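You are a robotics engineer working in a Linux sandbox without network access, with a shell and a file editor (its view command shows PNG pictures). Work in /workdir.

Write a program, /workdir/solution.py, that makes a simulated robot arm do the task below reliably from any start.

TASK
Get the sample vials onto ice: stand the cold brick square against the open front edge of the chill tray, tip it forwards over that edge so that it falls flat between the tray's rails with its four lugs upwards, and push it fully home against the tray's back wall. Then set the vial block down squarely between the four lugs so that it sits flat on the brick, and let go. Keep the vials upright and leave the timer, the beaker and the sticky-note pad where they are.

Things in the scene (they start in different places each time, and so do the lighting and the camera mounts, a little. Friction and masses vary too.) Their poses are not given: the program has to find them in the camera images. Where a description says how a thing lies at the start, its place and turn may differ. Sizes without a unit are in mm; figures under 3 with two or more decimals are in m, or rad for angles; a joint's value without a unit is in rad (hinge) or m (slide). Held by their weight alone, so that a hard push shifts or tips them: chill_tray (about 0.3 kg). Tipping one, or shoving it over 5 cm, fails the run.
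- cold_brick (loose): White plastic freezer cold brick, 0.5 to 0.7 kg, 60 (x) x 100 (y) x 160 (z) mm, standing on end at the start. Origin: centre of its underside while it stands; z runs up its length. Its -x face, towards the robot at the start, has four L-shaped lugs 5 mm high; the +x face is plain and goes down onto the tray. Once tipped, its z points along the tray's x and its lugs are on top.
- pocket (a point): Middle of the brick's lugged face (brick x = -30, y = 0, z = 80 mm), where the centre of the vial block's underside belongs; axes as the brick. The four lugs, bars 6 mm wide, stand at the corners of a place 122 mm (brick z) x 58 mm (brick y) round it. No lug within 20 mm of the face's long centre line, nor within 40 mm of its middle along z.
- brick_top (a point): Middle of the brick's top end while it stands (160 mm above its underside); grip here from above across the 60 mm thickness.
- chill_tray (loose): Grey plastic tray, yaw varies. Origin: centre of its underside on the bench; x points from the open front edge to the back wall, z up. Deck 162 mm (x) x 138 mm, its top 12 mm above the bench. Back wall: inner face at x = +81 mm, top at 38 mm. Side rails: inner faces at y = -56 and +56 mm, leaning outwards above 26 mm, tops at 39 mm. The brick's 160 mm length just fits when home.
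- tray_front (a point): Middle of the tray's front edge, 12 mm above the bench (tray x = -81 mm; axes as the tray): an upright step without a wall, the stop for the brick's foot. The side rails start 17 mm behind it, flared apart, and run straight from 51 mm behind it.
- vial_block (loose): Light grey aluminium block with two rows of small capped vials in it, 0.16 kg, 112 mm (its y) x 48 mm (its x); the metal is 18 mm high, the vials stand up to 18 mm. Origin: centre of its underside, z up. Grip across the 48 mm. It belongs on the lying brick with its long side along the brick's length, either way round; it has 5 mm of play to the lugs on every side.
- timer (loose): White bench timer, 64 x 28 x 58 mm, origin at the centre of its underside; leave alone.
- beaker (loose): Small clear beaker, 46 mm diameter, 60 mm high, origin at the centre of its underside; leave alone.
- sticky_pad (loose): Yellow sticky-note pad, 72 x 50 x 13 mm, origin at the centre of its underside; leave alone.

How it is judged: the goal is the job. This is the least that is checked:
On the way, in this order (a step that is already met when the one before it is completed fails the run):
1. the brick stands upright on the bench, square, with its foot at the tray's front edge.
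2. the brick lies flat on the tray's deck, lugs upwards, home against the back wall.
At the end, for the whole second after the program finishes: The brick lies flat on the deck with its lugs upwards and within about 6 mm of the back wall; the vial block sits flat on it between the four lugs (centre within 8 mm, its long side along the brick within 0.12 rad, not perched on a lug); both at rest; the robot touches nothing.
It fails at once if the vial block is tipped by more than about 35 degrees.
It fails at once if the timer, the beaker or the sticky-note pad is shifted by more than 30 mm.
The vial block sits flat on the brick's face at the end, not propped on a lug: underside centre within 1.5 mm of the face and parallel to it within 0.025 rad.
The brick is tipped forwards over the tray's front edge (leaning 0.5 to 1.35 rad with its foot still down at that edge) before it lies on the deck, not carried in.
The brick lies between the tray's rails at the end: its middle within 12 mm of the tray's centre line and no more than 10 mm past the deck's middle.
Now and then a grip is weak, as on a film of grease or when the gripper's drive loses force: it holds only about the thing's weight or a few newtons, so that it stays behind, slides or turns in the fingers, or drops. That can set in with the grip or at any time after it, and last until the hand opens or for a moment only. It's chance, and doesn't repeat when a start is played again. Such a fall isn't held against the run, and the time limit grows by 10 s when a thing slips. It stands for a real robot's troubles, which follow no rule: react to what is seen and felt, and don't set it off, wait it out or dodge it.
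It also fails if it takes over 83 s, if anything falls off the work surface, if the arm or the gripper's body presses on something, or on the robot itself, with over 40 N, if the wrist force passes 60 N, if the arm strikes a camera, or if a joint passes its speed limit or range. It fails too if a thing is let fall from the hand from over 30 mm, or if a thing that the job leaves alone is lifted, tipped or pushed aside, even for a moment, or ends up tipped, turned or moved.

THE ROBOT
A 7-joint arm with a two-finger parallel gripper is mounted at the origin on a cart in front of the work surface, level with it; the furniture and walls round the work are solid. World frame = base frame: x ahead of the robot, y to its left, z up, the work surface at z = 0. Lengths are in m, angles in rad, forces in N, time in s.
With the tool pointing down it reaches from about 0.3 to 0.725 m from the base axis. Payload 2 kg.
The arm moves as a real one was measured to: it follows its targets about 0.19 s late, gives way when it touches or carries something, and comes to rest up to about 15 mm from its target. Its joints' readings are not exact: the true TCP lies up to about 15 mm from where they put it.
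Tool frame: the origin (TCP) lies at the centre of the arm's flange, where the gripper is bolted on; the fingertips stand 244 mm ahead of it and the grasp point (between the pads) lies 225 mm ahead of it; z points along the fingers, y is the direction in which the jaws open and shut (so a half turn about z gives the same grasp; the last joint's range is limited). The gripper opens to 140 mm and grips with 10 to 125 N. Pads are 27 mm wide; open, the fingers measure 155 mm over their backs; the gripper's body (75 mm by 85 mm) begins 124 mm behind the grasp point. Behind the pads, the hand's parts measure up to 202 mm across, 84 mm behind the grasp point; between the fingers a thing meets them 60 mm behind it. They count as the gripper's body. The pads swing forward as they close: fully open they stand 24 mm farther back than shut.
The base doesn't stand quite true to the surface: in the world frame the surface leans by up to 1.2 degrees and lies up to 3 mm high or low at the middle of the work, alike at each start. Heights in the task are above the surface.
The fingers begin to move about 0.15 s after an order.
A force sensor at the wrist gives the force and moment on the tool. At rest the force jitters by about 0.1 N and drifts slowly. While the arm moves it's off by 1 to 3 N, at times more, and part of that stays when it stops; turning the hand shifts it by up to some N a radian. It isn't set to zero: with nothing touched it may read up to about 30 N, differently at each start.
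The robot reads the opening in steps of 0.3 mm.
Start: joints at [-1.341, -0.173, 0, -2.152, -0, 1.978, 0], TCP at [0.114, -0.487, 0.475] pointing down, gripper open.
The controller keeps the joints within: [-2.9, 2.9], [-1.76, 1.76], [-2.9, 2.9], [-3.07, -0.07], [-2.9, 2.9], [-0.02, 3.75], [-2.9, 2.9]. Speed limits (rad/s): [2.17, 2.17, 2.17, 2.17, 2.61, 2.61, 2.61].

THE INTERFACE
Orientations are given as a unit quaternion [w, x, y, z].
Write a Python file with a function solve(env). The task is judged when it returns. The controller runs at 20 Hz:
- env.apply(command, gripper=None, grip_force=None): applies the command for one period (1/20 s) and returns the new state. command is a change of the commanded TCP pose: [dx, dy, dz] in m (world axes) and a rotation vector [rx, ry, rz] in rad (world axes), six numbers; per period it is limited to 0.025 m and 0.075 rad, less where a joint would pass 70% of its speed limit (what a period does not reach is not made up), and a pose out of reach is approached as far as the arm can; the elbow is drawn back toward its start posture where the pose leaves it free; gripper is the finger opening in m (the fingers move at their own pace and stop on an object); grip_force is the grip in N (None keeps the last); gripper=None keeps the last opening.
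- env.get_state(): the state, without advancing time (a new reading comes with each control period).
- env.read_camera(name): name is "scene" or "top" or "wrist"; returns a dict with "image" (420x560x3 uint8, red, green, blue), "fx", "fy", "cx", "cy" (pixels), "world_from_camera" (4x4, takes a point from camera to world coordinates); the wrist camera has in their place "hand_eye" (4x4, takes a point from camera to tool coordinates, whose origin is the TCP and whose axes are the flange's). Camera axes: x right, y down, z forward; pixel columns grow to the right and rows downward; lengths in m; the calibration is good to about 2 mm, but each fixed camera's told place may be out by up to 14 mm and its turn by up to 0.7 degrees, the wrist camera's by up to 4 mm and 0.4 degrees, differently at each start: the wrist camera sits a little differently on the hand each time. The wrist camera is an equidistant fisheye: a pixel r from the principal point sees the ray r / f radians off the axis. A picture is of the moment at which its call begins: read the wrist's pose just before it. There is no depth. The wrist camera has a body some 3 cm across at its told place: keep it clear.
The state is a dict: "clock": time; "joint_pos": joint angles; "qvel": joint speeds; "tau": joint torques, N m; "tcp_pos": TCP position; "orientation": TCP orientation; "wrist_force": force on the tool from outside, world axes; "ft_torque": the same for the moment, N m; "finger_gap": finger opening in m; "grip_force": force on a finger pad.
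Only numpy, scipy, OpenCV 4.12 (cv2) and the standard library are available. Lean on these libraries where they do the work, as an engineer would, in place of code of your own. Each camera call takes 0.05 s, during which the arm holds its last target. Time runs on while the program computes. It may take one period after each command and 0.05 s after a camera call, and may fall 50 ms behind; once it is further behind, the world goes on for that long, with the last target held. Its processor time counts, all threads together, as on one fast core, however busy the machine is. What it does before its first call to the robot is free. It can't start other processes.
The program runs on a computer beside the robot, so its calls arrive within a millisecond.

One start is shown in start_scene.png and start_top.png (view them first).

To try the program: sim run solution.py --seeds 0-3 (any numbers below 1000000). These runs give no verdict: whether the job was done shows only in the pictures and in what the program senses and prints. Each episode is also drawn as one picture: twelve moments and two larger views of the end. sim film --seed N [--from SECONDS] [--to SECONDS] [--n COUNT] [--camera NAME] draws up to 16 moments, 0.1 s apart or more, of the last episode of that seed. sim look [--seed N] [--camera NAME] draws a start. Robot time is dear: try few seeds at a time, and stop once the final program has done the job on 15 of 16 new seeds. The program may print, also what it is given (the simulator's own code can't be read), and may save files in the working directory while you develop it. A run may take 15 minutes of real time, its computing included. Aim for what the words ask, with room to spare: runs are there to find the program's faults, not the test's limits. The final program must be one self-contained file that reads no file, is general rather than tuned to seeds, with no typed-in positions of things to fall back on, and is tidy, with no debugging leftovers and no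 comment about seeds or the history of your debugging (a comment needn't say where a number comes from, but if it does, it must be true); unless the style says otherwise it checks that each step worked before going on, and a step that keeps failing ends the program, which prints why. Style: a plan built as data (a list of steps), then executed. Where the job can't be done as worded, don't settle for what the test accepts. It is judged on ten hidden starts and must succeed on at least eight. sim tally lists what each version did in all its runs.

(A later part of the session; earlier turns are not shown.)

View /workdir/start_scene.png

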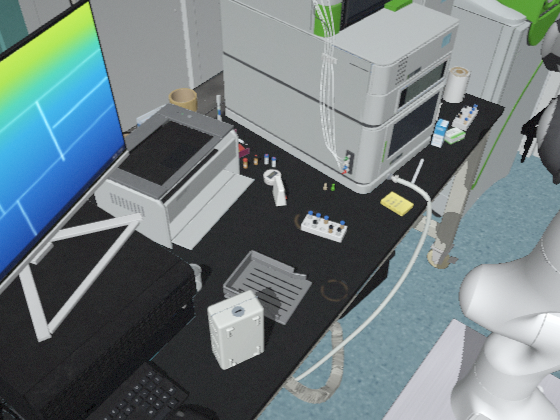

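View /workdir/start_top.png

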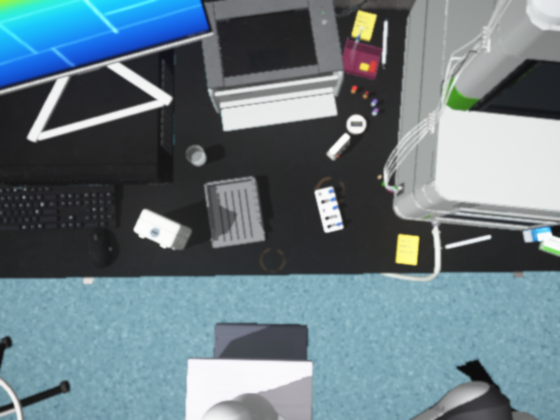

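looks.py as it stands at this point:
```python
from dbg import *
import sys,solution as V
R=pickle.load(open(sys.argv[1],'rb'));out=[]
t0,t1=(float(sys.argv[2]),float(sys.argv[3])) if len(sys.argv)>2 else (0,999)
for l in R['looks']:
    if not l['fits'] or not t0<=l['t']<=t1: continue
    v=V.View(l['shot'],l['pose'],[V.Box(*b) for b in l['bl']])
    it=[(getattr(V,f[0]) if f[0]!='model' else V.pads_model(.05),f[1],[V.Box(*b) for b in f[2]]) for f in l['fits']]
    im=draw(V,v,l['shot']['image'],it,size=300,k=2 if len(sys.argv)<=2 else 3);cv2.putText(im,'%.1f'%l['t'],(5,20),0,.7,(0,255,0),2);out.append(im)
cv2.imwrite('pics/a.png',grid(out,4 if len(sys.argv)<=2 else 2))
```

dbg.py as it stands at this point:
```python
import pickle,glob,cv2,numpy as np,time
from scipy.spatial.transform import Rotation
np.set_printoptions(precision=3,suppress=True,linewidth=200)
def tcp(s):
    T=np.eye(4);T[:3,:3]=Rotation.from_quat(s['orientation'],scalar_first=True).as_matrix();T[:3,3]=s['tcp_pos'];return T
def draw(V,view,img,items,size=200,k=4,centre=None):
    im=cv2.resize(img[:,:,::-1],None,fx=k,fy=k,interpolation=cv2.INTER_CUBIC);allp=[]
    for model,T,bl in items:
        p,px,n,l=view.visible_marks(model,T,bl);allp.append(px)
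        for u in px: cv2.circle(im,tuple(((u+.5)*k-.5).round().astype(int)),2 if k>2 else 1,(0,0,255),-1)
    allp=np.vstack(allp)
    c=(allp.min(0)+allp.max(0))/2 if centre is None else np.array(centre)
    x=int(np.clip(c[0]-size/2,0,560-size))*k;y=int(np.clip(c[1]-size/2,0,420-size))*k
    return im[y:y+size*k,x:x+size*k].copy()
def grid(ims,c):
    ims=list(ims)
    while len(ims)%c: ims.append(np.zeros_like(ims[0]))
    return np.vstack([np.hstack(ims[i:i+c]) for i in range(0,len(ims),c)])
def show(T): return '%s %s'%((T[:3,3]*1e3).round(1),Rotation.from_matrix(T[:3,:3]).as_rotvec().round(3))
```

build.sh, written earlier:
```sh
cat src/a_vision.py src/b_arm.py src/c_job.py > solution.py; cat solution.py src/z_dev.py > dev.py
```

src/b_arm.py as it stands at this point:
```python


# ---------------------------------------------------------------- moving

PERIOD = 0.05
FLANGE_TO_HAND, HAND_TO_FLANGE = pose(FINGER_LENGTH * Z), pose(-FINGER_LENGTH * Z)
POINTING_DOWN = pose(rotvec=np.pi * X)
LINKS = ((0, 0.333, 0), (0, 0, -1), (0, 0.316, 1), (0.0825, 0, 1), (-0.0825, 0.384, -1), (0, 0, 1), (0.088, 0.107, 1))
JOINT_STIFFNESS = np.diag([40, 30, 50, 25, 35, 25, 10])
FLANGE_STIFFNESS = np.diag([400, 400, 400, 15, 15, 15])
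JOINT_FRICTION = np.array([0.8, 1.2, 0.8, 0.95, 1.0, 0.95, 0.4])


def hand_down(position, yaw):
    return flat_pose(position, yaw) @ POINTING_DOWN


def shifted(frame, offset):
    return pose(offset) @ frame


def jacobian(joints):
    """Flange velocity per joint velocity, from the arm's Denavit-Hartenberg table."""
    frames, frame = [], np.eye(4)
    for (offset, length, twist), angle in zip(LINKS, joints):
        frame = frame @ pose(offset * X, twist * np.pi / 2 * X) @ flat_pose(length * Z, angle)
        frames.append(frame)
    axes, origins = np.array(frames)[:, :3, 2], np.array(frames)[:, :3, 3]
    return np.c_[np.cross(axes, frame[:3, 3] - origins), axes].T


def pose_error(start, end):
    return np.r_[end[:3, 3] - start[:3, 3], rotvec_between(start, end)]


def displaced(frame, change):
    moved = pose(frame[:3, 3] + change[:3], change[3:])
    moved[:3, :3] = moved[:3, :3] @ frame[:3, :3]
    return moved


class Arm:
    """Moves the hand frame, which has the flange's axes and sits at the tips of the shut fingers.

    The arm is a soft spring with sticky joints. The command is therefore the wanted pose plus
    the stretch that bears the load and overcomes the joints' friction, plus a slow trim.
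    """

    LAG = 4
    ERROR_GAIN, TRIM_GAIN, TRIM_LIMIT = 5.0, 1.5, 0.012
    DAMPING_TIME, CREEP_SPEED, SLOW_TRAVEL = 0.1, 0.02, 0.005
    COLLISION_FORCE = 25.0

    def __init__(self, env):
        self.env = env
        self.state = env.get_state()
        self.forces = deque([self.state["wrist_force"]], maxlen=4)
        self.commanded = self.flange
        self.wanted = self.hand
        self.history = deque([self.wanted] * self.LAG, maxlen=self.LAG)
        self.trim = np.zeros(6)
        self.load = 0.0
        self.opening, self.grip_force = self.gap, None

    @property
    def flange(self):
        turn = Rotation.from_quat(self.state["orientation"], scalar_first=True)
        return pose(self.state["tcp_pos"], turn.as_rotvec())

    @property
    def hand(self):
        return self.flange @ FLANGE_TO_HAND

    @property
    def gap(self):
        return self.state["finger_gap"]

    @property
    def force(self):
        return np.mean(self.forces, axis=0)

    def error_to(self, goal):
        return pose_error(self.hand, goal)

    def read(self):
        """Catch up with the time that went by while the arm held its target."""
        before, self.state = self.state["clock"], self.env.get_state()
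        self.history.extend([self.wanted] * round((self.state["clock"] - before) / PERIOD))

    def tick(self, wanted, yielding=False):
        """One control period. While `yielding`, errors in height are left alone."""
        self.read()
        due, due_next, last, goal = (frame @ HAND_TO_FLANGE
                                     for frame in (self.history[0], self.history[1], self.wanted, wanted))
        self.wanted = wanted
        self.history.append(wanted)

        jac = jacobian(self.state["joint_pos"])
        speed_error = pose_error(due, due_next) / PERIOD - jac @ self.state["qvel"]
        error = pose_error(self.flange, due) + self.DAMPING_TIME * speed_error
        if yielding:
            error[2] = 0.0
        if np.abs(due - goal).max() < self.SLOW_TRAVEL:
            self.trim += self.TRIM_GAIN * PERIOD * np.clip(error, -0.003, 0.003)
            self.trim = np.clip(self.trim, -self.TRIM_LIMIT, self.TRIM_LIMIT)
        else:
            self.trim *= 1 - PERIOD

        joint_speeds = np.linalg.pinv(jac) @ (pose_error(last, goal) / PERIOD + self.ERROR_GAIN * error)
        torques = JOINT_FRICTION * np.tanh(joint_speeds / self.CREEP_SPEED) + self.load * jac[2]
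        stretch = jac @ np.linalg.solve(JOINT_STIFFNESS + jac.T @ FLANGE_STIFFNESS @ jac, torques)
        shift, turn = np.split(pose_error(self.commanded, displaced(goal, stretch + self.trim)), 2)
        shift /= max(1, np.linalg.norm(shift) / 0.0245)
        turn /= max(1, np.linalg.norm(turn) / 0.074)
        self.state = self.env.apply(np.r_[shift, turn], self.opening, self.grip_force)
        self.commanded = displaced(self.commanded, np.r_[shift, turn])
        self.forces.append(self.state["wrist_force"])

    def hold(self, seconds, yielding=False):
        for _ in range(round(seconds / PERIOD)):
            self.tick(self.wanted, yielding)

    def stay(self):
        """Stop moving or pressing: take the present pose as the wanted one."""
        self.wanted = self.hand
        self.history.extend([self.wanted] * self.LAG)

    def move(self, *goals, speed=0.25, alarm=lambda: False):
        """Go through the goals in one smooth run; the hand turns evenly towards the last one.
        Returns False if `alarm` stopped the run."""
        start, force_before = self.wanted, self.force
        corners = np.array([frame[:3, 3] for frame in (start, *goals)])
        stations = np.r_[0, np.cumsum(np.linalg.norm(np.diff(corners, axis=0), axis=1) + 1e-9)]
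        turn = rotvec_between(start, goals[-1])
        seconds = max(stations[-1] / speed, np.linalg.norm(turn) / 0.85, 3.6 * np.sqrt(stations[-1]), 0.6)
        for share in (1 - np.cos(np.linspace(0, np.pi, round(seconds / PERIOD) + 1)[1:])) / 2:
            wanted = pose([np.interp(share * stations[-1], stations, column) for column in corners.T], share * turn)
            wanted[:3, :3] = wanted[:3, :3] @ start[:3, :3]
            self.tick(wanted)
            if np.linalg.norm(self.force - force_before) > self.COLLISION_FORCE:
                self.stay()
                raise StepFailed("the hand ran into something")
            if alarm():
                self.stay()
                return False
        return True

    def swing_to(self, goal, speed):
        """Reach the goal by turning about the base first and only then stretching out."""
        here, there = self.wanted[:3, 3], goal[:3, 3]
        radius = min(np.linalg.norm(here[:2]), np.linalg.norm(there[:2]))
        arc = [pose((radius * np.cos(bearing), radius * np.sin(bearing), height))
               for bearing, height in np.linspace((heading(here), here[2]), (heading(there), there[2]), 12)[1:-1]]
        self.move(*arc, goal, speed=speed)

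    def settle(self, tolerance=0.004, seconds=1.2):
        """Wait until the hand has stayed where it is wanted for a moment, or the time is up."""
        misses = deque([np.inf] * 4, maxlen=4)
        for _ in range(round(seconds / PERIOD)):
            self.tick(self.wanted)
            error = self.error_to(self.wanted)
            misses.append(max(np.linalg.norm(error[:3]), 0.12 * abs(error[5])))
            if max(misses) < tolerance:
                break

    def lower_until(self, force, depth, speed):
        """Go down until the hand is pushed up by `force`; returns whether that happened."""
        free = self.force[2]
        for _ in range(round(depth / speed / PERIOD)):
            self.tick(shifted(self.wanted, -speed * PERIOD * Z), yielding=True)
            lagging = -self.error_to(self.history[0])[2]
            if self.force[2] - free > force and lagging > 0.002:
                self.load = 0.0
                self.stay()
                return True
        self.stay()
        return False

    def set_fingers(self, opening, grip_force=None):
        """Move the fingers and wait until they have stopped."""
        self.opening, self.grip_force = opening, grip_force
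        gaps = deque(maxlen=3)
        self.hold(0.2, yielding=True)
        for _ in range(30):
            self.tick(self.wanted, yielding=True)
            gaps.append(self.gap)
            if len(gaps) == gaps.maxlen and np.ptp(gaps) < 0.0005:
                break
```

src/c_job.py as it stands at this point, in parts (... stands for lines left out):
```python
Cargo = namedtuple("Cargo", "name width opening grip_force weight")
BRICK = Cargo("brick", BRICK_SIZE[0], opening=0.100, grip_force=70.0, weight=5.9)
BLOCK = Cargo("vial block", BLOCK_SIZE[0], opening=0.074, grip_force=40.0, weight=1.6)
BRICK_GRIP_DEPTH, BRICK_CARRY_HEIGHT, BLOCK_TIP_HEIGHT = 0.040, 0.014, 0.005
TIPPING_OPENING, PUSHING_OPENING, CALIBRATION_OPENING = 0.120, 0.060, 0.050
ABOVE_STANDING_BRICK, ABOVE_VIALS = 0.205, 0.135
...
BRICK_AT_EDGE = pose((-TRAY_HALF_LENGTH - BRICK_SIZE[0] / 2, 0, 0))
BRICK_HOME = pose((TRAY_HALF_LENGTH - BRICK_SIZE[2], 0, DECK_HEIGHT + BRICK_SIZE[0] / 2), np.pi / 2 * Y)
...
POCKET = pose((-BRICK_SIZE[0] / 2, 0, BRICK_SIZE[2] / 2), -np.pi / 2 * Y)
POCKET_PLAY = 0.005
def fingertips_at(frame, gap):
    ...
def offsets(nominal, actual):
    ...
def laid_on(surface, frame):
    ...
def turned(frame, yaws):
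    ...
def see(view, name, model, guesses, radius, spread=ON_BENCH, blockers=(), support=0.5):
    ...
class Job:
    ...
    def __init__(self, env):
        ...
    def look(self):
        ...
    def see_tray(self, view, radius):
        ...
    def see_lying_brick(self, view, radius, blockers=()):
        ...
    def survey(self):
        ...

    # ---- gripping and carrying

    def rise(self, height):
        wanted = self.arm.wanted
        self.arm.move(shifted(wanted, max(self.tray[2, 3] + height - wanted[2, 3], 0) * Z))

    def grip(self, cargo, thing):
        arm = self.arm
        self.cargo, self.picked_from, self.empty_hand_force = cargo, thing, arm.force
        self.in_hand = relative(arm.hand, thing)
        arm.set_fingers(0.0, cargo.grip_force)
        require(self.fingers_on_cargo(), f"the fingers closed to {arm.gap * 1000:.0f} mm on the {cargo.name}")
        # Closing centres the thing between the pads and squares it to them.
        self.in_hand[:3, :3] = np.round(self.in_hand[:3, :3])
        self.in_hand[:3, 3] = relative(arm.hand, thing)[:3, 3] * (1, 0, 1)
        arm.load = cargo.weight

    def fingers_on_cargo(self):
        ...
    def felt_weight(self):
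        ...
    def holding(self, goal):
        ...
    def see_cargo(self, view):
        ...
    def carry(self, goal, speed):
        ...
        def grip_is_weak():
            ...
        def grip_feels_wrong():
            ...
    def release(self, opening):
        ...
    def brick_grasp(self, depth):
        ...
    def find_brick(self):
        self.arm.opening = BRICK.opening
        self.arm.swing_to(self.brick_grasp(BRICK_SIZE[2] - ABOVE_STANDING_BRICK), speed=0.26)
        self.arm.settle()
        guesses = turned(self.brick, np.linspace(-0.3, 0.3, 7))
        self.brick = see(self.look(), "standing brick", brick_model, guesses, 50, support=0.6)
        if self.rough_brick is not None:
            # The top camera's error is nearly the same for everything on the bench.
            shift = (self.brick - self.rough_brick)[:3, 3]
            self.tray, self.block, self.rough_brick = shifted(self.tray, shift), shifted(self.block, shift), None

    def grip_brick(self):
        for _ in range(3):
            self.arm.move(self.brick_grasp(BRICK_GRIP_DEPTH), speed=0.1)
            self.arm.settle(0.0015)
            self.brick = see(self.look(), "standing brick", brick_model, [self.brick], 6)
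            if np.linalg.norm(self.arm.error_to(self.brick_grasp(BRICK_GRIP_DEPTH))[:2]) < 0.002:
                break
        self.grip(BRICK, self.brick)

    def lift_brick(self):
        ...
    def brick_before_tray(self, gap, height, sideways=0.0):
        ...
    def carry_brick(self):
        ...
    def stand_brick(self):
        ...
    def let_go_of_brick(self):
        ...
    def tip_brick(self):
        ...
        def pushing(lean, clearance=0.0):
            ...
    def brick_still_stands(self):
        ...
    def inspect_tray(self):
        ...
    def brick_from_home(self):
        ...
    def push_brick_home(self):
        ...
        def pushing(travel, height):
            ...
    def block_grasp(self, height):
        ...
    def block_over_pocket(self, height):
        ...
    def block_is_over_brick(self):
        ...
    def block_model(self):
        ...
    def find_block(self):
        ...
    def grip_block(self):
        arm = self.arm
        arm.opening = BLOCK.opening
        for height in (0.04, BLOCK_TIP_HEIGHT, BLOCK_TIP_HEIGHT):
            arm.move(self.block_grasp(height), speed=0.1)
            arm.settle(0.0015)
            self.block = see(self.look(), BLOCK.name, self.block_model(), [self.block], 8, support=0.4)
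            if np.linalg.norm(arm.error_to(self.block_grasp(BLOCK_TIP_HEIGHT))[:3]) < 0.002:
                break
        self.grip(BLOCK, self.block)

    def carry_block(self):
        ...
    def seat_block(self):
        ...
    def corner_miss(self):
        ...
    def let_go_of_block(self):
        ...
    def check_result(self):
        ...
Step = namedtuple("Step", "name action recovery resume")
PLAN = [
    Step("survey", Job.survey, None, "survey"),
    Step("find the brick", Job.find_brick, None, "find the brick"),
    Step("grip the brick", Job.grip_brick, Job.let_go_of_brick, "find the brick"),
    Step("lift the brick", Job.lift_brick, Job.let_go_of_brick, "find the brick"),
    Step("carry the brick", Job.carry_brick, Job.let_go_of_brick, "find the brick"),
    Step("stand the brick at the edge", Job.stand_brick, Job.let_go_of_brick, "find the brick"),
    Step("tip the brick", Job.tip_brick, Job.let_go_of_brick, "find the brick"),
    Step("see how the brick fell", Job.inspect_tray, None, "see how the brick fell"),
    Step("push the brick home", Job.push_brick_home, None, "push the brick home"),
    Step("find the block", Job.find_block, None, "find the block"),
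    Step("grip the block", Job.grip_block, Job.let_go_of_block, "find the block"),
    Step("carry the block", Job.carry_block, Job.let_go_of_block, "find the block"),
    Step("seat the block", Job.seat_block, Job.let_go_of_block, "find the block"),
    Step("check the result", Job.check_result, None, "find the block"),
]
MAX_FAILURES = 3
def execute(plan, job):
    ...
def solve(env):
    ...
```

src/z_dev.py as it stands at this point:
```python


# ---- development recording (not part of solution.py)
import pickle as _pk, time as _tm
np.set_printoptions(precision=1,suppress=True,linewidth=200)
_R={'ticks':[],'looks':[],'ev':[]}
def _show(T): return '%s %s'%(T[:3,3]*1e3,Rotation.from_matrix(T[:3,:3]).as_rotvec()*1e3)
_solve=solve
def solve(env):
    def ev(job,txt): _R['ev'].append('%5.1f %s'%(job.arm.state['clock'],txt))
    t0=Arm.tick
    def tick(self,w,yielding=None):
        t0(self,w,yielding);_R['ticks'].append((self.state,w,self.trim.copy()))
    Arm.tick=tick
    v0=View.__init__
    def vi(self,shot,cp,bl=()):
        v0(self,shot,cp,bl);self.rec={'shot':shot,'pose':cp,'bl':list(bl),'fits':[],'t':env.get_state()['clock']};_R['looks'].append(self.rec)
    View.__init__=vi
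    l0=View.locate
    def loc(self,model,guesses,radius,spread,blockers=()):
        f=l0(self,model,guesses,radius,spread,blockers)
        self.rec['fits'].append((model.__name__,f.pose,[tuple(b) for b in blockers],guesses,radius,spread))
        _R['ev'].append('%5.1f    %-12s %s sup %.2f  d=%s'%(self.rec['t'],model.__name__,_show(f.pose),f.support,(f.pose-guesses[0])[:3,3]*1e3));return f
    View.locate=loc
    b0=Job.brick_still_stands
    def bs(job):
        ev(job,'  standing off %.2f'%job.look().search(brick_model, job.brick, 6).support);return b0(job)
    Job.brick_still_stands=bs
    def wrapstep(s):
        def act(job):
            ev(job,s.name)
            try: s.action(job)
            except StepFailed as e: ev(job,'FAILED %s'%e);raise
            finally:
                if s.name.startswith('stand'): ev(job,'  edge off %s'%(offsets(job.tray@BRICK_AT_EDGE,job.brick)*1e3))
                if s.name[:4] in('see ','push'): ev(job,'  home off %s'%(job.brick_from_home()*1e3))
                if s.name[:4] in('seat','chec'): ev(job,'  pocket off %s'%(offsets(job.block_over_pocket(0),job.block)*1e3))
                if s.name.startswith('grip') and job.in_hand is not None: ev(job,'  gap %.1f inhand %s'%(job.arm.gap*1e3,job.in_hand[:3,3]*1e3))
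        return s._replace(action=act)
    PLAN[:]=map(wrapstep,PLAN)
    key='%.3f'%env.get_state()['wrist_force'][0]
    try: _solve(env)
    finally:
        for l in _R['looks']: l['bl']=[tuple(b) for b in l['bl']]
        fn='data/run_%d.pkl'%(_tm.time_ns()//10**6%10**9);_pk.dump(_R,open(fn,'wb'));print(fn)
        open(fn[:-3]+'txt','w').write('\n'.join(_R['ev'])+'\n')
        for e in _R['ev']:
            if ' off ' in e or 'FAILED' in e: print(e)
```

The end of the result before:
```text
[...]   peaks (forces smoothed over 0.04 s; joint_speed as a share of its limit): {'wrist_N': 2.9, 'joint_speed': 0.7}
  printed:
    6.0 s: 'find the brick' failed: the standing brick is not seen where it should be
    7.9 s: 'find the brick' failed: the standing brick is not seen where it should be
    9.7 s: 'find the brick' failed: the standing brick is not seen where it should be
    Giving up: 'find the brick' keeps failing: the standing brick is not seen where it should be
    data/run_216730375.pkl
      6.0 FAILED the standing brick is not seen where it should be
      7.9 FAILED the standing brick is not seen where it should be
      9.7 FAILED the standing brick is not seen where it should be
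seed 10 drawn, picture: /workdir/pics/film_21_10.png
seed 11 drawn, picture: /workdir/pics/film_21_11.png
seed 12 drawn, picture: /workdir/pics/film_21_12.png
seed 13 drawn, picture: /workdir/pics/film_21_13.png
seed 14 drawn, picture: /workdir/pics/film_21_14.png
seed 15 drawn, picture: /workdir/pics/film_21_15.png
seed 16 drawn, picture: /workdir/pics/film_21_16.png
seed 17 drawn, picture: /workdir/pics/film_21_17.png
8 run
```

```bash
cd /workdir; cat data/run_216730375.txt; head -22 data/run_216801472.txt; python3 looks.py data/run_216801472.pkl 0 12; cp pics/a.png pics/b.png; python3 - <<'E'
from dbg import *
R=pickle.load(open('data/run_216730375.pkl','rb'))
for s,w,t in R['ticks'][::8]: print('%.1f'%s['clock'],s['joint_pos'],s['tcp_pos'],w[:3,3],w[:2,0])
R=pickle.load(open('data/run_216801472.pkl','rb'))
for s,w,t in R['ticks']:
    if 6.6<s['clock']<9: print('%.2f'%s['clock'],s['tcp_pos'],s['wrist_force'].round(1),s['finger_gap'],round(s['grip_force']))
E
```

View /workdir/pics/film_21_17.png

View /workdir/pics/b.png

```text
  0.0 survey
  1.1    model        [-2.8 -0.5 -2.8] [-0.1 -0.   1.4] sup 0.92  d=[-2.8 -0.5 -2.8]
  1.1 find the brick
  6.1    brick_model  [457.2 225.6   0.1] [  0.    0.1 570.2] sup 0.09  d=[ 30.2 -59.7   0.1]
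  6.0 FAILED the standing brick is not seen where it should be
  6.0 find the brick
  7.9    brick_model  [482.6 278.8  -0. ] [  0.1  -0.  248.4] sup 0.07  d=[55.5 -6.5 -0. ]
  7.9 FAILED the standing brick is not seen where it should be
  7.9 find the brick
  9.8    brick_model  [482.7 278.7  -0. ] [  0.1  -0.  249.8] sup 0.09  d=[55.6 -6.6 -0. ]
  9.7 FAILED the standing brick is not seen where it should be
  0.0 survey
  1.1    model        [-0.6  2.6 -2.4] [-1.4  0.1  0.8] sup 0.91  d=[-0.6  2.6 -2.4]
  1.0 find the brick
  5.0    brick_model  [430.3 250.6   4.2] [-10.1  36.8  89.9] sup 0.84  d=[  4.6 -13.6   4.2]
  4.9 grip the brick
  6.7    brick_model  [436.1 254.    3.2] [  3.7 -12.9  91.7] sup 0.95  d=[ 5.9  3.4 -0.9]
  7.1   gap 58.1 inhand [  2.6   0.  117.5]
  7.1 lift the brick
  8.2    brick_model  [441.7 254.4  17.1] [ 15.4 -47.7  93.5] sup 0.97  d=[5.7 0.2 0.7]
  8.2 FAILED the brick has slipped in the fingers
 10.6 find the brick
 11.4    brick_model  [443.7 253.9   2.1] [-0.9 -4.9 95. ] sup 0.95  d=[ 4.8 -1.4 -1.1]
 11.4 grip the brick
 13.0    brick_model  [442.1 255.2   3.5] [ 5.1 -9.7 98.4] sup 0.95  d=[-1.6  1.3  1.3]
 13.9    brick_model  [441.8 255.    3.5] [ 3.7 -7.5 97.4] sup 0.95  d=[-0.3 -0.1  0. ]
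 14.3   gap 58.1 inhand [  0.4  -0.  117.2]
 14.3 lift the brick
 15.4    brick_model  [441.9 254.5  16.6] [ 3.3 -6.2 97.3] sup 0.96  d=[-0.7  0.1  0.3]
 15.4 carry the brick
 19.3 stand the brick at the edge
 19.5    brick_model  [449.9 -52.9  17.6] [  -2.5   -1.8 -118. ] sup 0.88  d=[ 0.   0.1 -0.1]
 19.5    tray_model   [581.9 -68.2   2.8] [   3.3   -0.4 -122.7] sup 0.87  d=[ 6.3 -0.7 -1.3]
0.5 [-1.341 -0.174  0.    -2.151 -0.     1.979  0.   ] [ 0.114 -0.487  0.476] [ 0.114 -0.487  0.232] [ 0.228 -0.974]
0.9 [-1.341 -0.174  0.    -2.151 -0.     1.979 -0.   ] [ 0.114 -0.487  0.476] [ 0.114 -0.487  0.232] [ 0.228 -0.974]
1.3 [-1.341 -0.174  0.002 -2.151  0.     1.979  0.004] [ 0.115 -0.487  0.476] [ 0.121 -0.485  0.232] [ 0.207 -0.978]
1.7 [-1.322 -0.177  0.046 -2.158  0.009  1.983  0.153] [ 0.146 -0.477  0.474] [ 0.172 -0.468  0.23 ] [ 0.038 -0.999]
2.1 [-1.261 -0.177  0.148 -2.162  0.03   1.989  0.553] [ 0.224 -0.446  0.472] [ 0.265 -0.424  0.227] [-0.279 -0.96 ]
2.5 [-1.161 -0.177  0.293 -2.167  0.056  2.     1.165] [ 0.329 -0.376  0.468] [ 0.37  -0.334  0.222] [-0.657 -0.754]
2.9 [-1.065 -0.183  0.486 -2.17   0.097  2.009  1.891] [ 0.427 -0.263  0.462] [ 0.457 -0.201  0.217] [-0.938 -0.348]
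3.3 [-0.997 -0.215  0.707 -2.181  0.165  2.012  2.622] [ 0.485 -0.123  0.458] [ 0.498 -0.045  0.212] [-0.989  0.15 ]
3.7 [-1.275 -0.489  1.078 -2.172  0.539  1.895  2.892] [ 0.491 -0.018  0.473] [0.489 0.1   0.208] [-0.822  0.57 ]
4.1 [-1.499 -0.992  1.116 -2.168  0.983  1.467  2.903] [0.467 0.028 0.474] [0.456 0.208 0.204] [-0.574  0.819]
4.5 [-1.763 -1.463  0.902 -2.163  1.277  0.972  2.903] [0.437 0.028 0.512] [0.433 0.271 0.202] [-0.39   0.921]
4.9 [-1.799 -1.728  0.835 -2.201  1.278  0.86   2.903] [0.421 0.058 0.491] [0.427 0.285 0.202] [-0.345  0.939]
5.3 [-1.816 -1.736  0.821 -2.202  1.278  0.849  2.903] [0.419 0.055 0.495] [0.427 0.285 0.202] [-0.345  0.939]
5.7 [-1.816 -1.736  0.821 -2.202  1.278  0.849  2.903] [0.419 0.055 0.495] [0.427 0.285 0.202] [-0.345  0.939]
6.2 [-1.816 -1.736  0.821 -2.202  1.278  0.849  2.903] [0.419 0.055 0.495] [0.427 0.285 0.202] [-0.345  0.939]
6.6 [-1.816 -1.736  0.821 -2.202  1.278  0.849  2.903] [0.419 0.055 0.495] [0.427 0.285 0.202] [-0.345  0.939]
7.0 [-1.817 -1.736  0.824 -2.202  1.278  0.849  2.903] [0.42  0.054 0.494] [0.427 0.285 0.202] [-0.345  0.939]
7.4 [-1.817 -1.736  0.828 -2.202  1.278  0.849  2.903] [0.42  0.054 0.492] [0.427 0.285 0.202] [-0.345  0.939]
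7.8 [-1.817 -1.736  0.831 -2.202  1.278  0.849  2.903] [0.421 0.054 0.491] [0.427 0.285 0.202] [-0.345  0.939]
8.2 [-1.817 -1.736  0.832 -2.202  1.278  0.849  2.903] [0.421 0.053 0.491] [0.427 0.285 0.202] [-0.345  0.939]
8.6 [-1.817 -1.736  0.832 -2.202  1.278  0.849  2.903] [0.421 0.053 0.491] [0.427 0.285 0.202] [-0.345  0.939]
9.0 [-1.817 -1.736  0.832 -2.202  1.278  0.849  2.903] [0.421 0.053 0.491] [0.427 0.285 0.202] [-0.345  0.939]
9.4 [-1.817 -1.736  0.832 -2.202  1.278  0.849  2.903] [0.421 0.053 0.491] [0.427 0.285 0.202] [-0.345  0.939]
6.70 [0.445 0.255 0.364] [-3.9 -4.4  6.9] 0.099856 0
6.75 [0.445 0.254 0.364] [-4.2 -4.3  6.8] 0.099856 0
6.80 [0.445 0.255 0.364] [-4.2 -4.3  6.5] 0.099856 0
6.85 [0.444 0.255 0.364] [-4.3 -4.1  6.4] 0.09006 0
6.90 [0.444 0.255 0.364] [-4.1 -4.4  6.8] 0.077736 0
6.95 [0.444 0.255 0.364] [-4.3 -4.2  6.7] 0.065096 0
7.00 [0.444 0.255 0.366] [-2.2 -3.7  3.2] 0.058143999999999994 73
7.05 [0.444 0.255 0.366] [-4.  -4.2  2.3] 0.058143999999999994 73
7.10 [0.443 0.255 0.365] [-6.9 -6.1 16.1] 0.058143999999999994 76
7.15 [0.443 0.255 0.365] [-3.8 -4.3  6. ] 0.058143999999999994 74
7.20 [0.443 0.255 0.365] [-4.6 -4.8  5.5] 0.058143999999999994 74
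7.25 [0.443 0.255 0.365] [-4.2 -4.8  1.1] 0.058143999999999994 73
7.30 [0.443 0.255 0.365] [-4.8 -5.   0.5] 0.058143999999999994 73
7.35 [0.443 0.255 0.365] [-3.9 -4.5  0.2] 0.058143999999999994 73
7.40 [0.443 0.254 0.365] [-4.1 -4.7 -0.3] 0.058143999999999994 73
7.45 [0.443 0.254 0.365] [-4.2 -4.3 -0.2] 0.058143999999999994 73
7.50 [0.442 0.254 0.366] [-4.2 -4.4 -0.6] 0.058143999999999994 73
7.55 [0.441 0.254 0.367] [-4.6 -4.3  0.5] 0.058143999999999994 73
7.60 [0.44  0.253 0.368] [-4.  -4.5 -0.2] 0.058143999999999994 73
7.65 [0.439 0.253 0.37 ] [-4.7 -4.7 -0.1] 0.058143999999999994 73
7.70 [0.438 0.252 0.372] [-4.3 -4.  -0.3] 0.058143999999999994 73
7.75 [0.436 0.252 0.373] [-4.5 -4.2  0.1] 0.058143999999999994 73
7.80 [0.435 0.251 0.375] [-4.5 -4.6  0.4] 0.058143999999999994 73
7.85 [0.434 0.251 0.376] [-3.7 -5.8  1. ] 0.058143999999999994 73
7.90 [0.433 0.25  0.377] [-4.3 -5.2  0.4] 0.058143999999999994 73
7.95 [0.433 0.25  0.378] [-4.8 -5.2 -0. ] 0.058143999999999994 73
8.00 [0.433 0.25  0.378] [-4.5 -4.1  0.5] 0.058143999999999994 73
8.05 [0.433 0.25  0.378] [-5.  -4.6 -0.3] 0.058143999999999994 73
8.10 [0.433 0.25  0.378] [-4.4 -4.5 -0. ] 0.058143999999999994 73
8.15 [0.433 0.25  0.378] [-4.6 -4.4 -0.1] 0.058143999999999994 73
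8.20 [0.433 0.25  0.378] [-4.5 -4.4  0. ] 0.058143999999999994 73
8.30 [0.433 0.25  0.378] [-4.6 -4.4 -0.1] 0.058143999999999994 73
8.35 [0.433 0.25  0.378] [-4.6 -4.1  0.2] 0.058143999999999994 73
8.40 [0.433 0.25  0.378] [-4.7 -4.8  0.2] 0.058143999999999994 73
8.45 [0.433 0.25  0.377] [-4.4 -5.   0.6] 0.058143999999999994 73
8.50 [0.433 0.25  0.377] [-3.8 -4.8  0.4] 0.058143999999999994 73
8.55 [0.433 0.25  0.376] [-4.1 -4.9  0.2] 0.058143999999999994 73
8.60 [0.433 0.25  0.374] [-4.5 -4.  -0.2] 0.058143999999999994 73
8.65 [0.432 0.25  0.373] [-4.9 -4.2  0.1] 0.058143999999999994 73
8.70 [0.432 0.25  0.372] [-4.9 -4.5 -0.3] 0.058143999999999994 73
8.75 [0.433 0.25  0.37 ] [-4.3 -4.5  0. ] 0.058143999999999994 73
8.80 [0.433 0.25  0.369] [-4.1 -4.9 -0.5] 0.058143999999999994 73
8.85 [0.433 0.25  0.367] [-4.2 -4.6 -0.1] 0.058143999999999994 73
8.90 [0.433 0.25  0.366] [-5.7 -3.5  8.1] 0.058143999999999994 73
8.95 [0.433 0.25  0.366] [-4.7 -4.7  3.9] 0.058143999999999994 73
```

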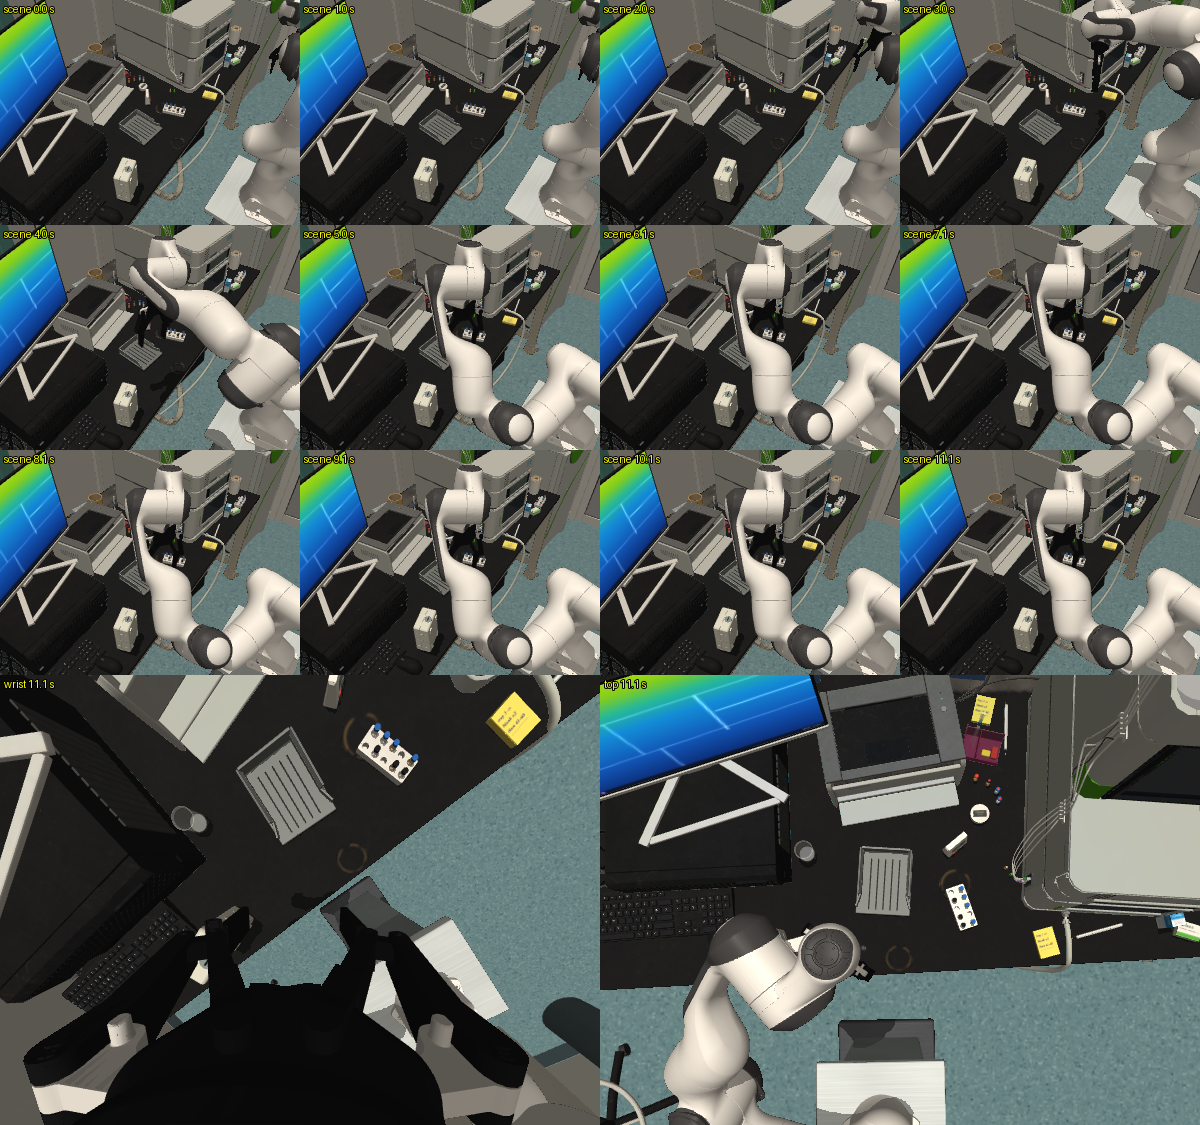

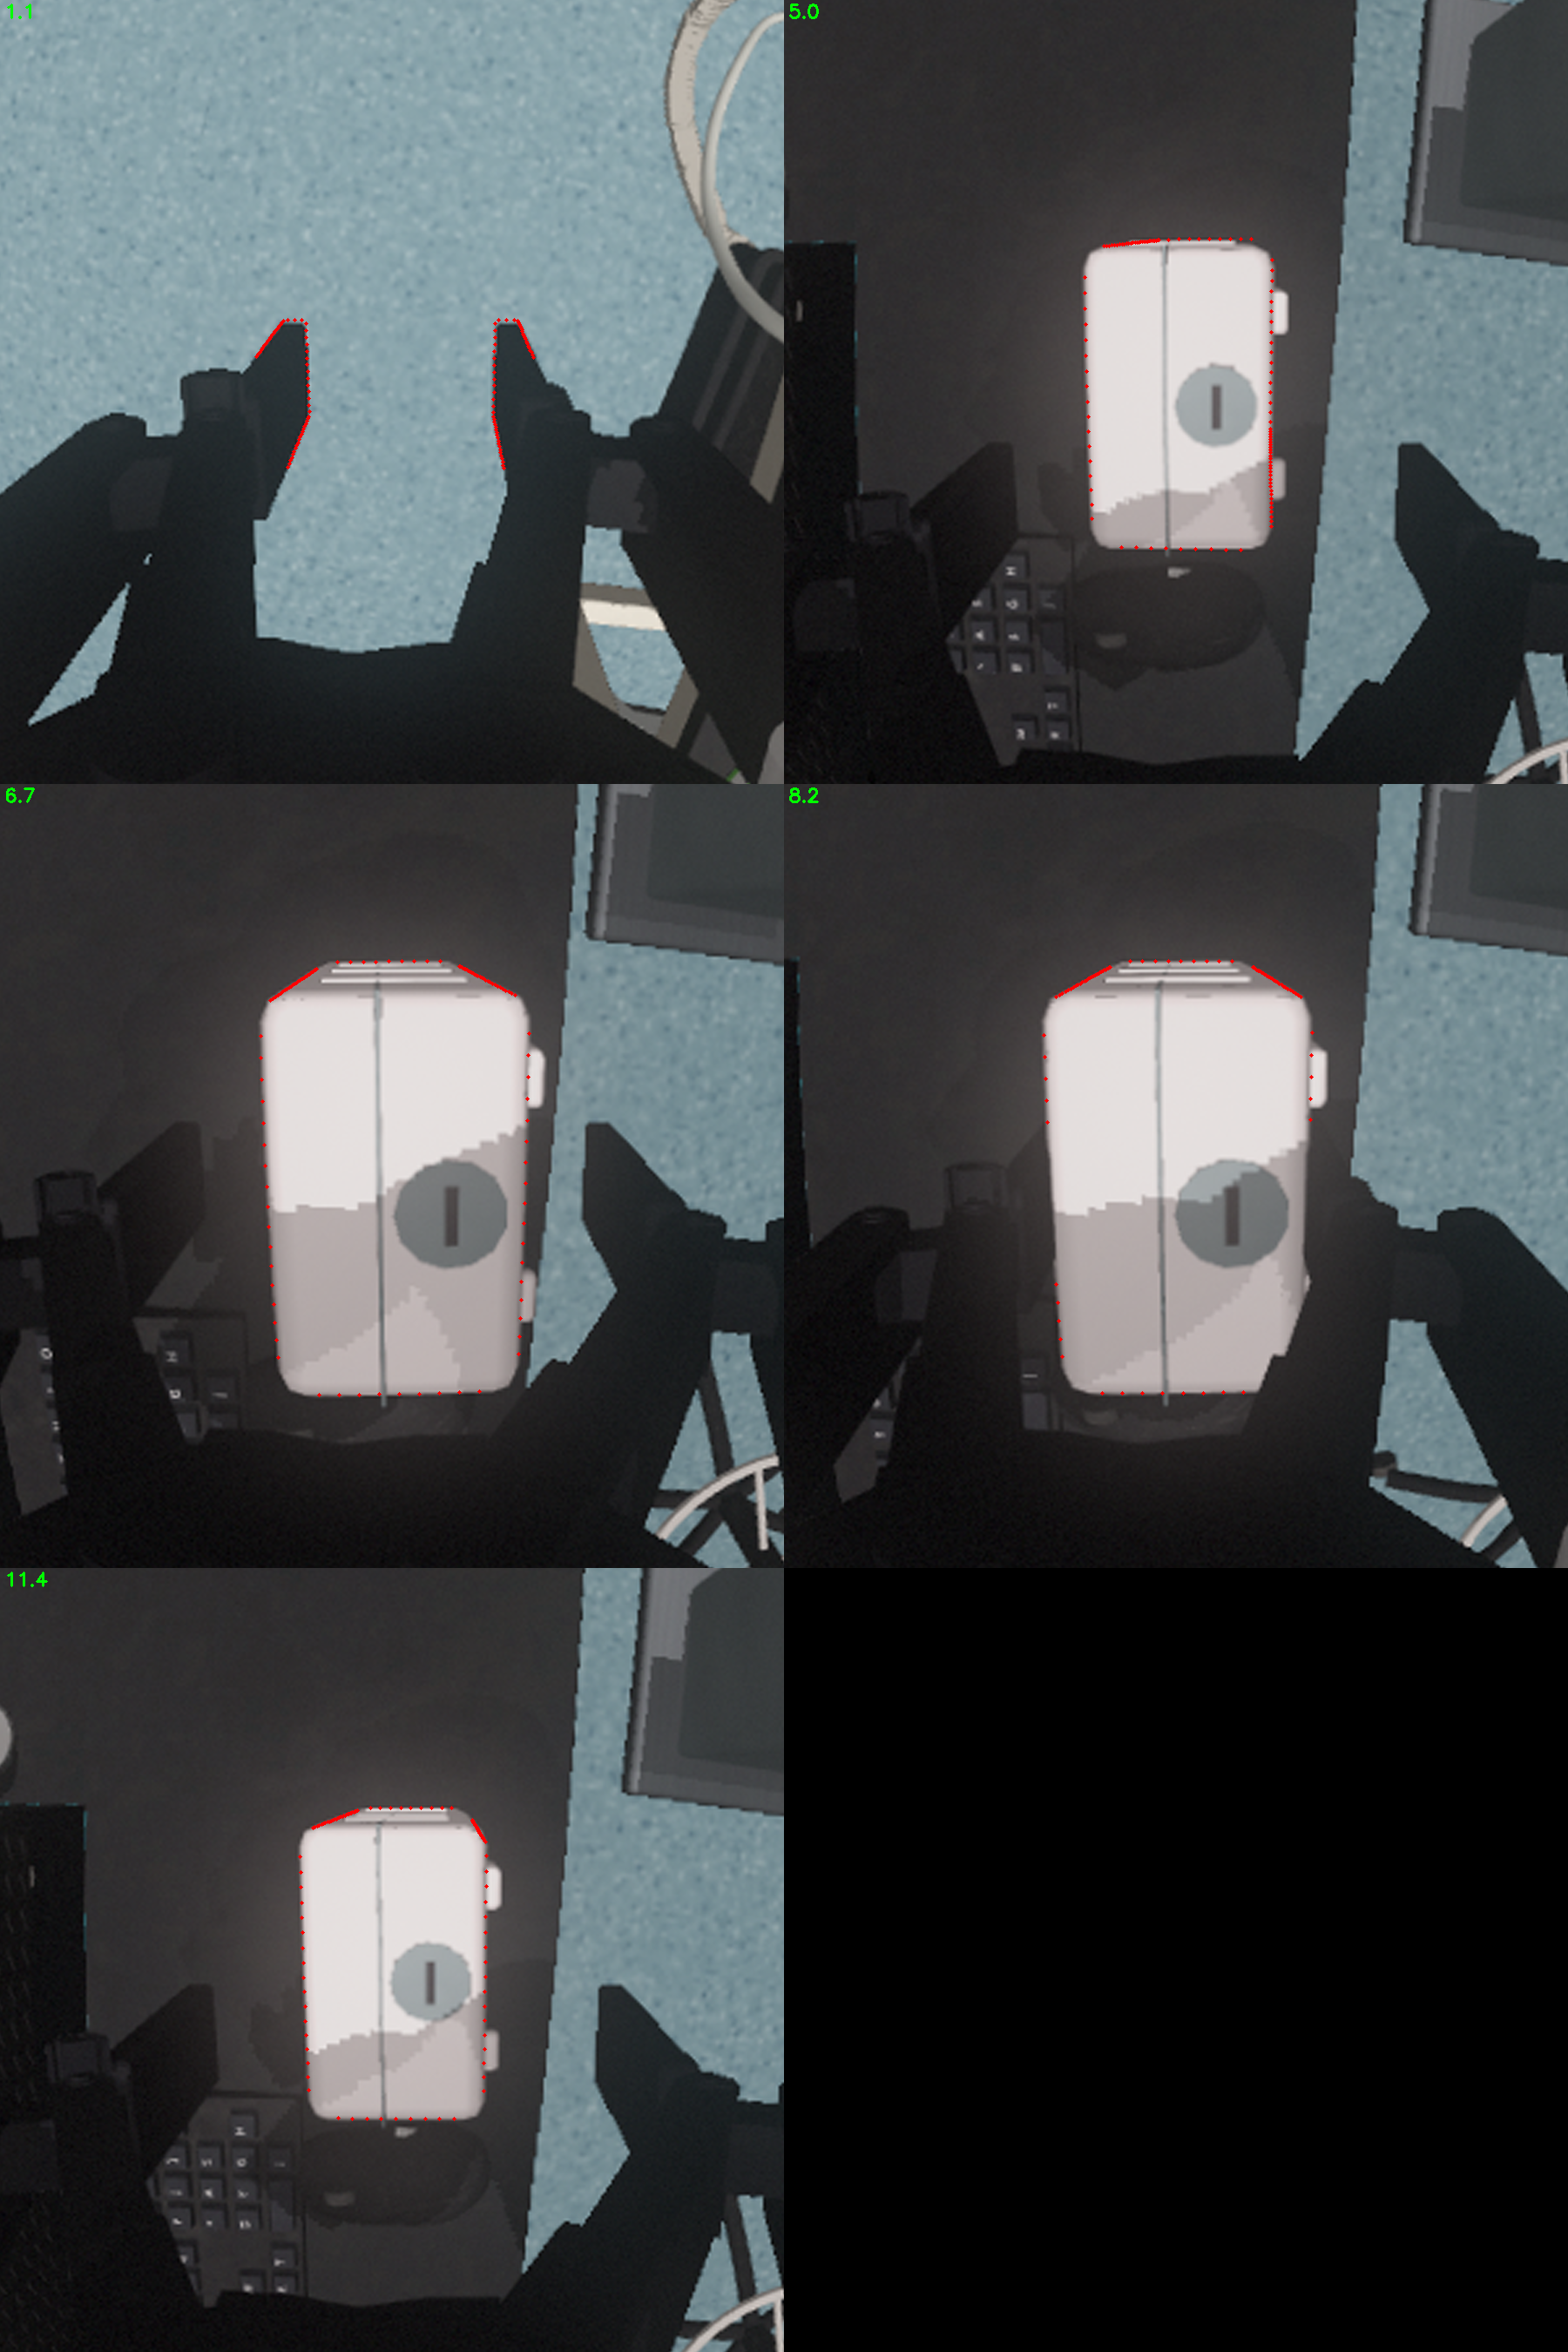

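```bash
cd /workdir; python3 - <<'E'
s=open('src/b_arm.py').read()
a=s.index("    def move(");b=s.index("            if np.linalg.norm(self.force - force_before)")
s=s[:a]+'''    def move(self, *goals, speed=0.25, alarm=lambda: False):
        """Go through the goals' places in one smooth run, turning evenly to the last one's
        orientation. Returns False if `alarm` stopped the run."""
        start, force_before = self.wanted, self.force
        corners = np.array([frame[:3, 3] for frame in (start, *goals)])
        stations = np.r_[0, np.cumsum(np.linalg.norm(np.diff(corners, axis=0), axis=1) + 1e-9)]
        # The yaw is not wrapped: the hand's x never swings past straight back, where the last joint ends.
        yaw = heading(goals[-1][:3, 0]) - heading(start[:3, 0])
        tilt = rotvec_between(pose(rotvec=yaw * Z) @ start, goals[-1])
        seconds = max(stations[-1] / speed, abs(yaw) / 0.85, 3.6 * np.sqrt(stations[-1]), 0.6)
        for share in (1 - np.cos(np.linspace(0, np.pi, round(seconds / PERIOD) + 1)[1:])) / 2:
            wanted = pose(rotvec=share * tilt) @ pose(rotvec=share * yaw * Z) @ start
            wanted[:3, 3] = [np.interp(share * stations[-1], stations, column) for column in corners.T]
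            self.tick(wanted)
'''+s[b:]
open('src/b_arm.py','w').write(s)
s=open('src/c_job.py').read()
a=s.index("        # Closing centres");b=s.index("        arm.load = cargo.weight")
s=s[:a]+s[b:]
s=s.replace('''        self.arm.opening = BRICK.opening
        self.arm.swing_to(self.brick_grasp(BRICK_SIZE[2] - ABOVE_STANDING_BRICK), speed=0.26)
''','''        """Look at the brick from above and a little to one side, so that its lean shows too."""
        self.arm.opening = BRICK.opening
        self.arm.swing_to(self.brick_grasp(BRICK_SIZE[2] - ABOVE_STANDING_BRICK) @ pose(-0.025 * X), speed=0.26)
''')
s=s.replace('''            if np.linalg.norm(self.arm.error_to(self.brick_grasp(BRICK_GRIP_DEPTH))[:2]) < 0.002:
''','''            if self.hand_is_at(self.brick_grasp(BRICK_GRIP_DEPTH)):
''').replace('''            if np.linalg.norm(arm.error_to(self.block_grasp(BLOCK_TIP_HEIGHT))[:3]) < 0.002:
''','''            if self.hand_is_at(self.block_grasp(BLOCK_TIP_HEIGHT)):
''').replace('''    def grip(self''','''    def hand_is_at(self, goal):
        error = self.arm.error_to(goal)
        return np.linalg.norm(error[:3]) < 0.0025 and np.linalg.norm(error[3:]) < 0.02

    def grip(self''')
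open('src/c_job.py','w').write(s)
s=open('src/z_dev.py').read()
s=s.replace("    PLAN[:]=map(wrapstep,PLAN)\n","""    PLAN[:]=map(wrapstep,PLAN)
    import os
    if os.path.exists('inject.txt'):
        plan=eval(open('inject.txt').read()).get('%.0f'%abs(env.get_state()['wrist_force'][2]*0+sum(env.read_camera('top')['world_from_camera'][:3,3])*1e3),None) or eval(open('inject.txt').read())['any']
        plan=[list(p) for p in plan];real=env
        class E:
            get_state=real.get_state;read_camera=real.read_camera
            def apply(self,c,g=None,f=None):
                t=real.get_state()['clock']
                for p in plan:
                    st=[float(e[:5]) for e in _R['ev'] if e[6:]==p[0]]
                    if st and st[0]+p[1]<t<st[0]+p[1]+p[2] and g==0.0: g=p[3]
                return real.apply(c,g,f)
        env=E()
""")
open('src/z_dev.py','w').write(s)
E
sh build.sh
echo "{'any':[('carry the brick',1.2,0.35,0.064),('carry the block',2.9,0.3,0.054)]}" > inject.txt; sim run dev.py --seeds 17; rm inject.txt; f=$(ls -t data/run*.pkl|head -1); cat ${f%pkl}txt; python3 looks.py $f
```

```text
seed 17: stopped at 0.05 s: the program stopped with an error, or used up its computing time (0.05 s)
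  peaks (forces smoothed over 0.04 s; joint_speed as a share of its limit): {'wrist_N': 0.07, 'joint_speed': 0.0}
  printed:
    Traceback (most recent call last):
      File "/workdir/dev.py", line 1041, in solve
        key='%.3f'%env.get_state()['wrist_force'][0]
                   ~~~~~~~~~~~~~^^
    TypeError: make.<locals>.<lambda>() takes 0 positional arguments but 1 was given
1 run
  0.0 survey
  1.1    model        [-0.6  2.6 -2.4] [-1.4  0.1  0.8] sup 0.91  d=[-0.6  2.6 -2.4]
  1.0 find the brick
  5.0    brick_model  [430.3 250.6   4.2] [-10.1  36.8  89.9] sup 0.84  d=[  4.6 -13.6   4.2]
  4.9 grip the brick
  6.7    brick_model  [436.1 254.    3.2] [  3.7 -12.9  91.7] sup 0.95  d=[ 5.9  3.4 -0.9]
  7.1   gap 58.1 inhand [  2.6   0.  117.5]
  7.1 lift the brick
  8.2    brick_model  [441.7 254.4  17.1] [ 15.4 -47.7  93.5] sup 0.97  d=[5.7 0.2 0.7]
  8.2 FAILED the brick has slipped in the fingers
 10.6 find the brick
 11.4    brick_model  [443.7 253.9   2.1] [-0.9 -4.9 95. ] sup 0.95  d=[ 4.8 -1.4 -1.1]
 11.4 grip the brick
 13.0    brick_model  [442.1 255.2   3.5] [ 5.1 -9.7 98.4] sup 0.95  d=[-1.6  1.3  1.3]
 13.9    brick_model  [441.8 255.    3.5] [ 3.7 -7.5 97.4] sup 0.95  d=[-0.3 -0.1  0. ]
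 14.3   gap 58.1 inhand [  0.4  -0.  117.2]
 14.3 lift the brick
 15.4    brick_model  [441.9 254.5  16.6] [ 3.3 -6.2 97.3] sup 0.96  d=[-0.7  0.1  0.3]
 15.4 carry the brick
 19.3 stand the brick at the edge
 19.5    brick_model  [449.9 -52.9  17.6] [  -2.5   -1.8 -118. ] sup 0.88  d=[ 0.   0.1 -0.1]
 19.5    tray_model   [581.9 -68.2   2.8] [   3.3   -0.4 -122.7] sup 0.87  d=[ 6.3 -0.7 -1.3]
 20.4    brick_model  [462.9 -53.9   7.2] [  -0.6    2.3 -126.8] sup 0.77  d=[-0.  -0.  -0.4]
 20.4    tray_model   [581.3 -68.2   2.9] [   4.6   -2.  -122.2] sup 0.85  d=[-0.6 -0.1  0.1]
 23.4    brick_model  [471.5 -54.3   1.5] [  -5.6   -4.3 -120. ] sup 0.78  d=[-0.2  0.5 -0.5]
 23.4    tray_model   [584.6 -68.2   2.5] [   6.7   -2.8 -116.6] sup 0.85  d=[ 3.3  0.  -0.4]
 23.4   edge off [ -3.    0.6  -0.8 -12.2  -2.2  -3.4]
 23.4 tip the brick
 26.9   standing off 0.11
 26.9 see how the brick fell
 29.1    brick_model  [482.8 -57.   42.9] [  98.  1567.   -87.3] sup 0.83  d=[-3.4 -0.1 -1.4]
 29.1    tray_model   [591.8 -71.5   1.7] [   2.    -6.6 -115.3] sup 0.89  d=[ 7.1 -3.3 -0.8]
 29.1    brick_model  [482.7 -57.3  41.9] [  93.2 1563.1  -89.9] sup 0.88  d=[-0.2 -0.1 -1.1]
 29.1   home off [-30.7   1.6  -1.1   0.1   0.8  -1.4]
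 29.1 push the brick home
 36.9    brick_model  [516.5 -61.   42.6] [  93.7 1562.5  -90.6] sup 0.95  d=[ 3.3 -0.2 -0.7]
 36.9    tray_model   [596.  -71.8   1.3] [   2.9  -10.3 -118.2] sup 0.93  d=[ 4.2 -0.2 -0.4]
 36.9    brick_model  [516.6 -61.   42. ] [  94.6 1558.7  -90. ] sup 0.96  d=[-0.   0.  -0.6]
 36.9   home off [-0.7  1.5 -0.6 -0.   0.1  0.5]
 36.9 find the block
 38.7    block_model  [ 472.4 -184.9    1. ] [ -19.5   -7.9 1462.2] sup 0.84  d=[ 0.2 -0.2  1.2]
 38.6 grip the block
 40.5    block_model  [ 471.9 -181.9    0.5] [ -22.2   -7.5 1466.2] sup 0.83  d=[-0.5  3.  -0.5]
 41.5    block_model  [ 471.6 -180.8    0.6] [ -21.5   -6.1 1467.3] sup 0.81  d=[-0.3  1.1  0.1]
 41.9   gap 45.8 inhand [-1.3 -0.   3.9]
 41.9 carry the block
 42.8    vials_model  [ 472.8 -180.8   15.3] [ -25.8    9.4 1470.1] sup 0.72  d=[ 0.1 -0.4  2.9]
 44.0    vials_model  [ 473.  -180.7   94.1] [ -23.1    7.1 1469.4] sup 0.72  d=[-0.6 -0.3  0.7]
 45.5 seat the block
 46.1    vials_model  [595.1 -70.7  92.2] [  -2.7    8.4 1453.4] sup 0.73  d=[-0.7 -0.4  0.4]
 46.1    brick_model  [516.4 -60.4  42. ] [  94.  1558.8  -89.3] sup 0.94  d=[-0.2  0.6 -0.6]
 47.0    vials_model  [594.6 -70.5  81.3] [   4.    16.7 1453.9] sup 0.76  d=[-0.9 -0.3  0.4]
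 47.0    brick_model  [516.1 -60.2  42. ] [  92.9 1558.7  -88.3] sup 0.92  d=[-0.2  0.2 -0.5]
 49.2   pocket off [-1.  -1.7  1.7 -2.   1.9 -0.3]
 49.2 check the result
 50.0    brick_model  [517.1 -61.6  42. ] [  95.3 1558.7  -90.7] sup 0.97  d=[ 0.9 -1.4 -0.5]
 50.0    tray_model   [596.3 -72.4   1. ] [   3.3  -14.5 -118.3] sup 0.96  d=[ 0.4 -0.6 -0.3]
 50.0    vials_model  [597.7 -72.1  73.3] [  -5.8  -10.1 1453.8] sup 0.73  d=[ 0.8 -1.5  0.5]
 49.9   pocket off [-0.8 -1.6  0.5 -0.2  0.1  1.6]
```

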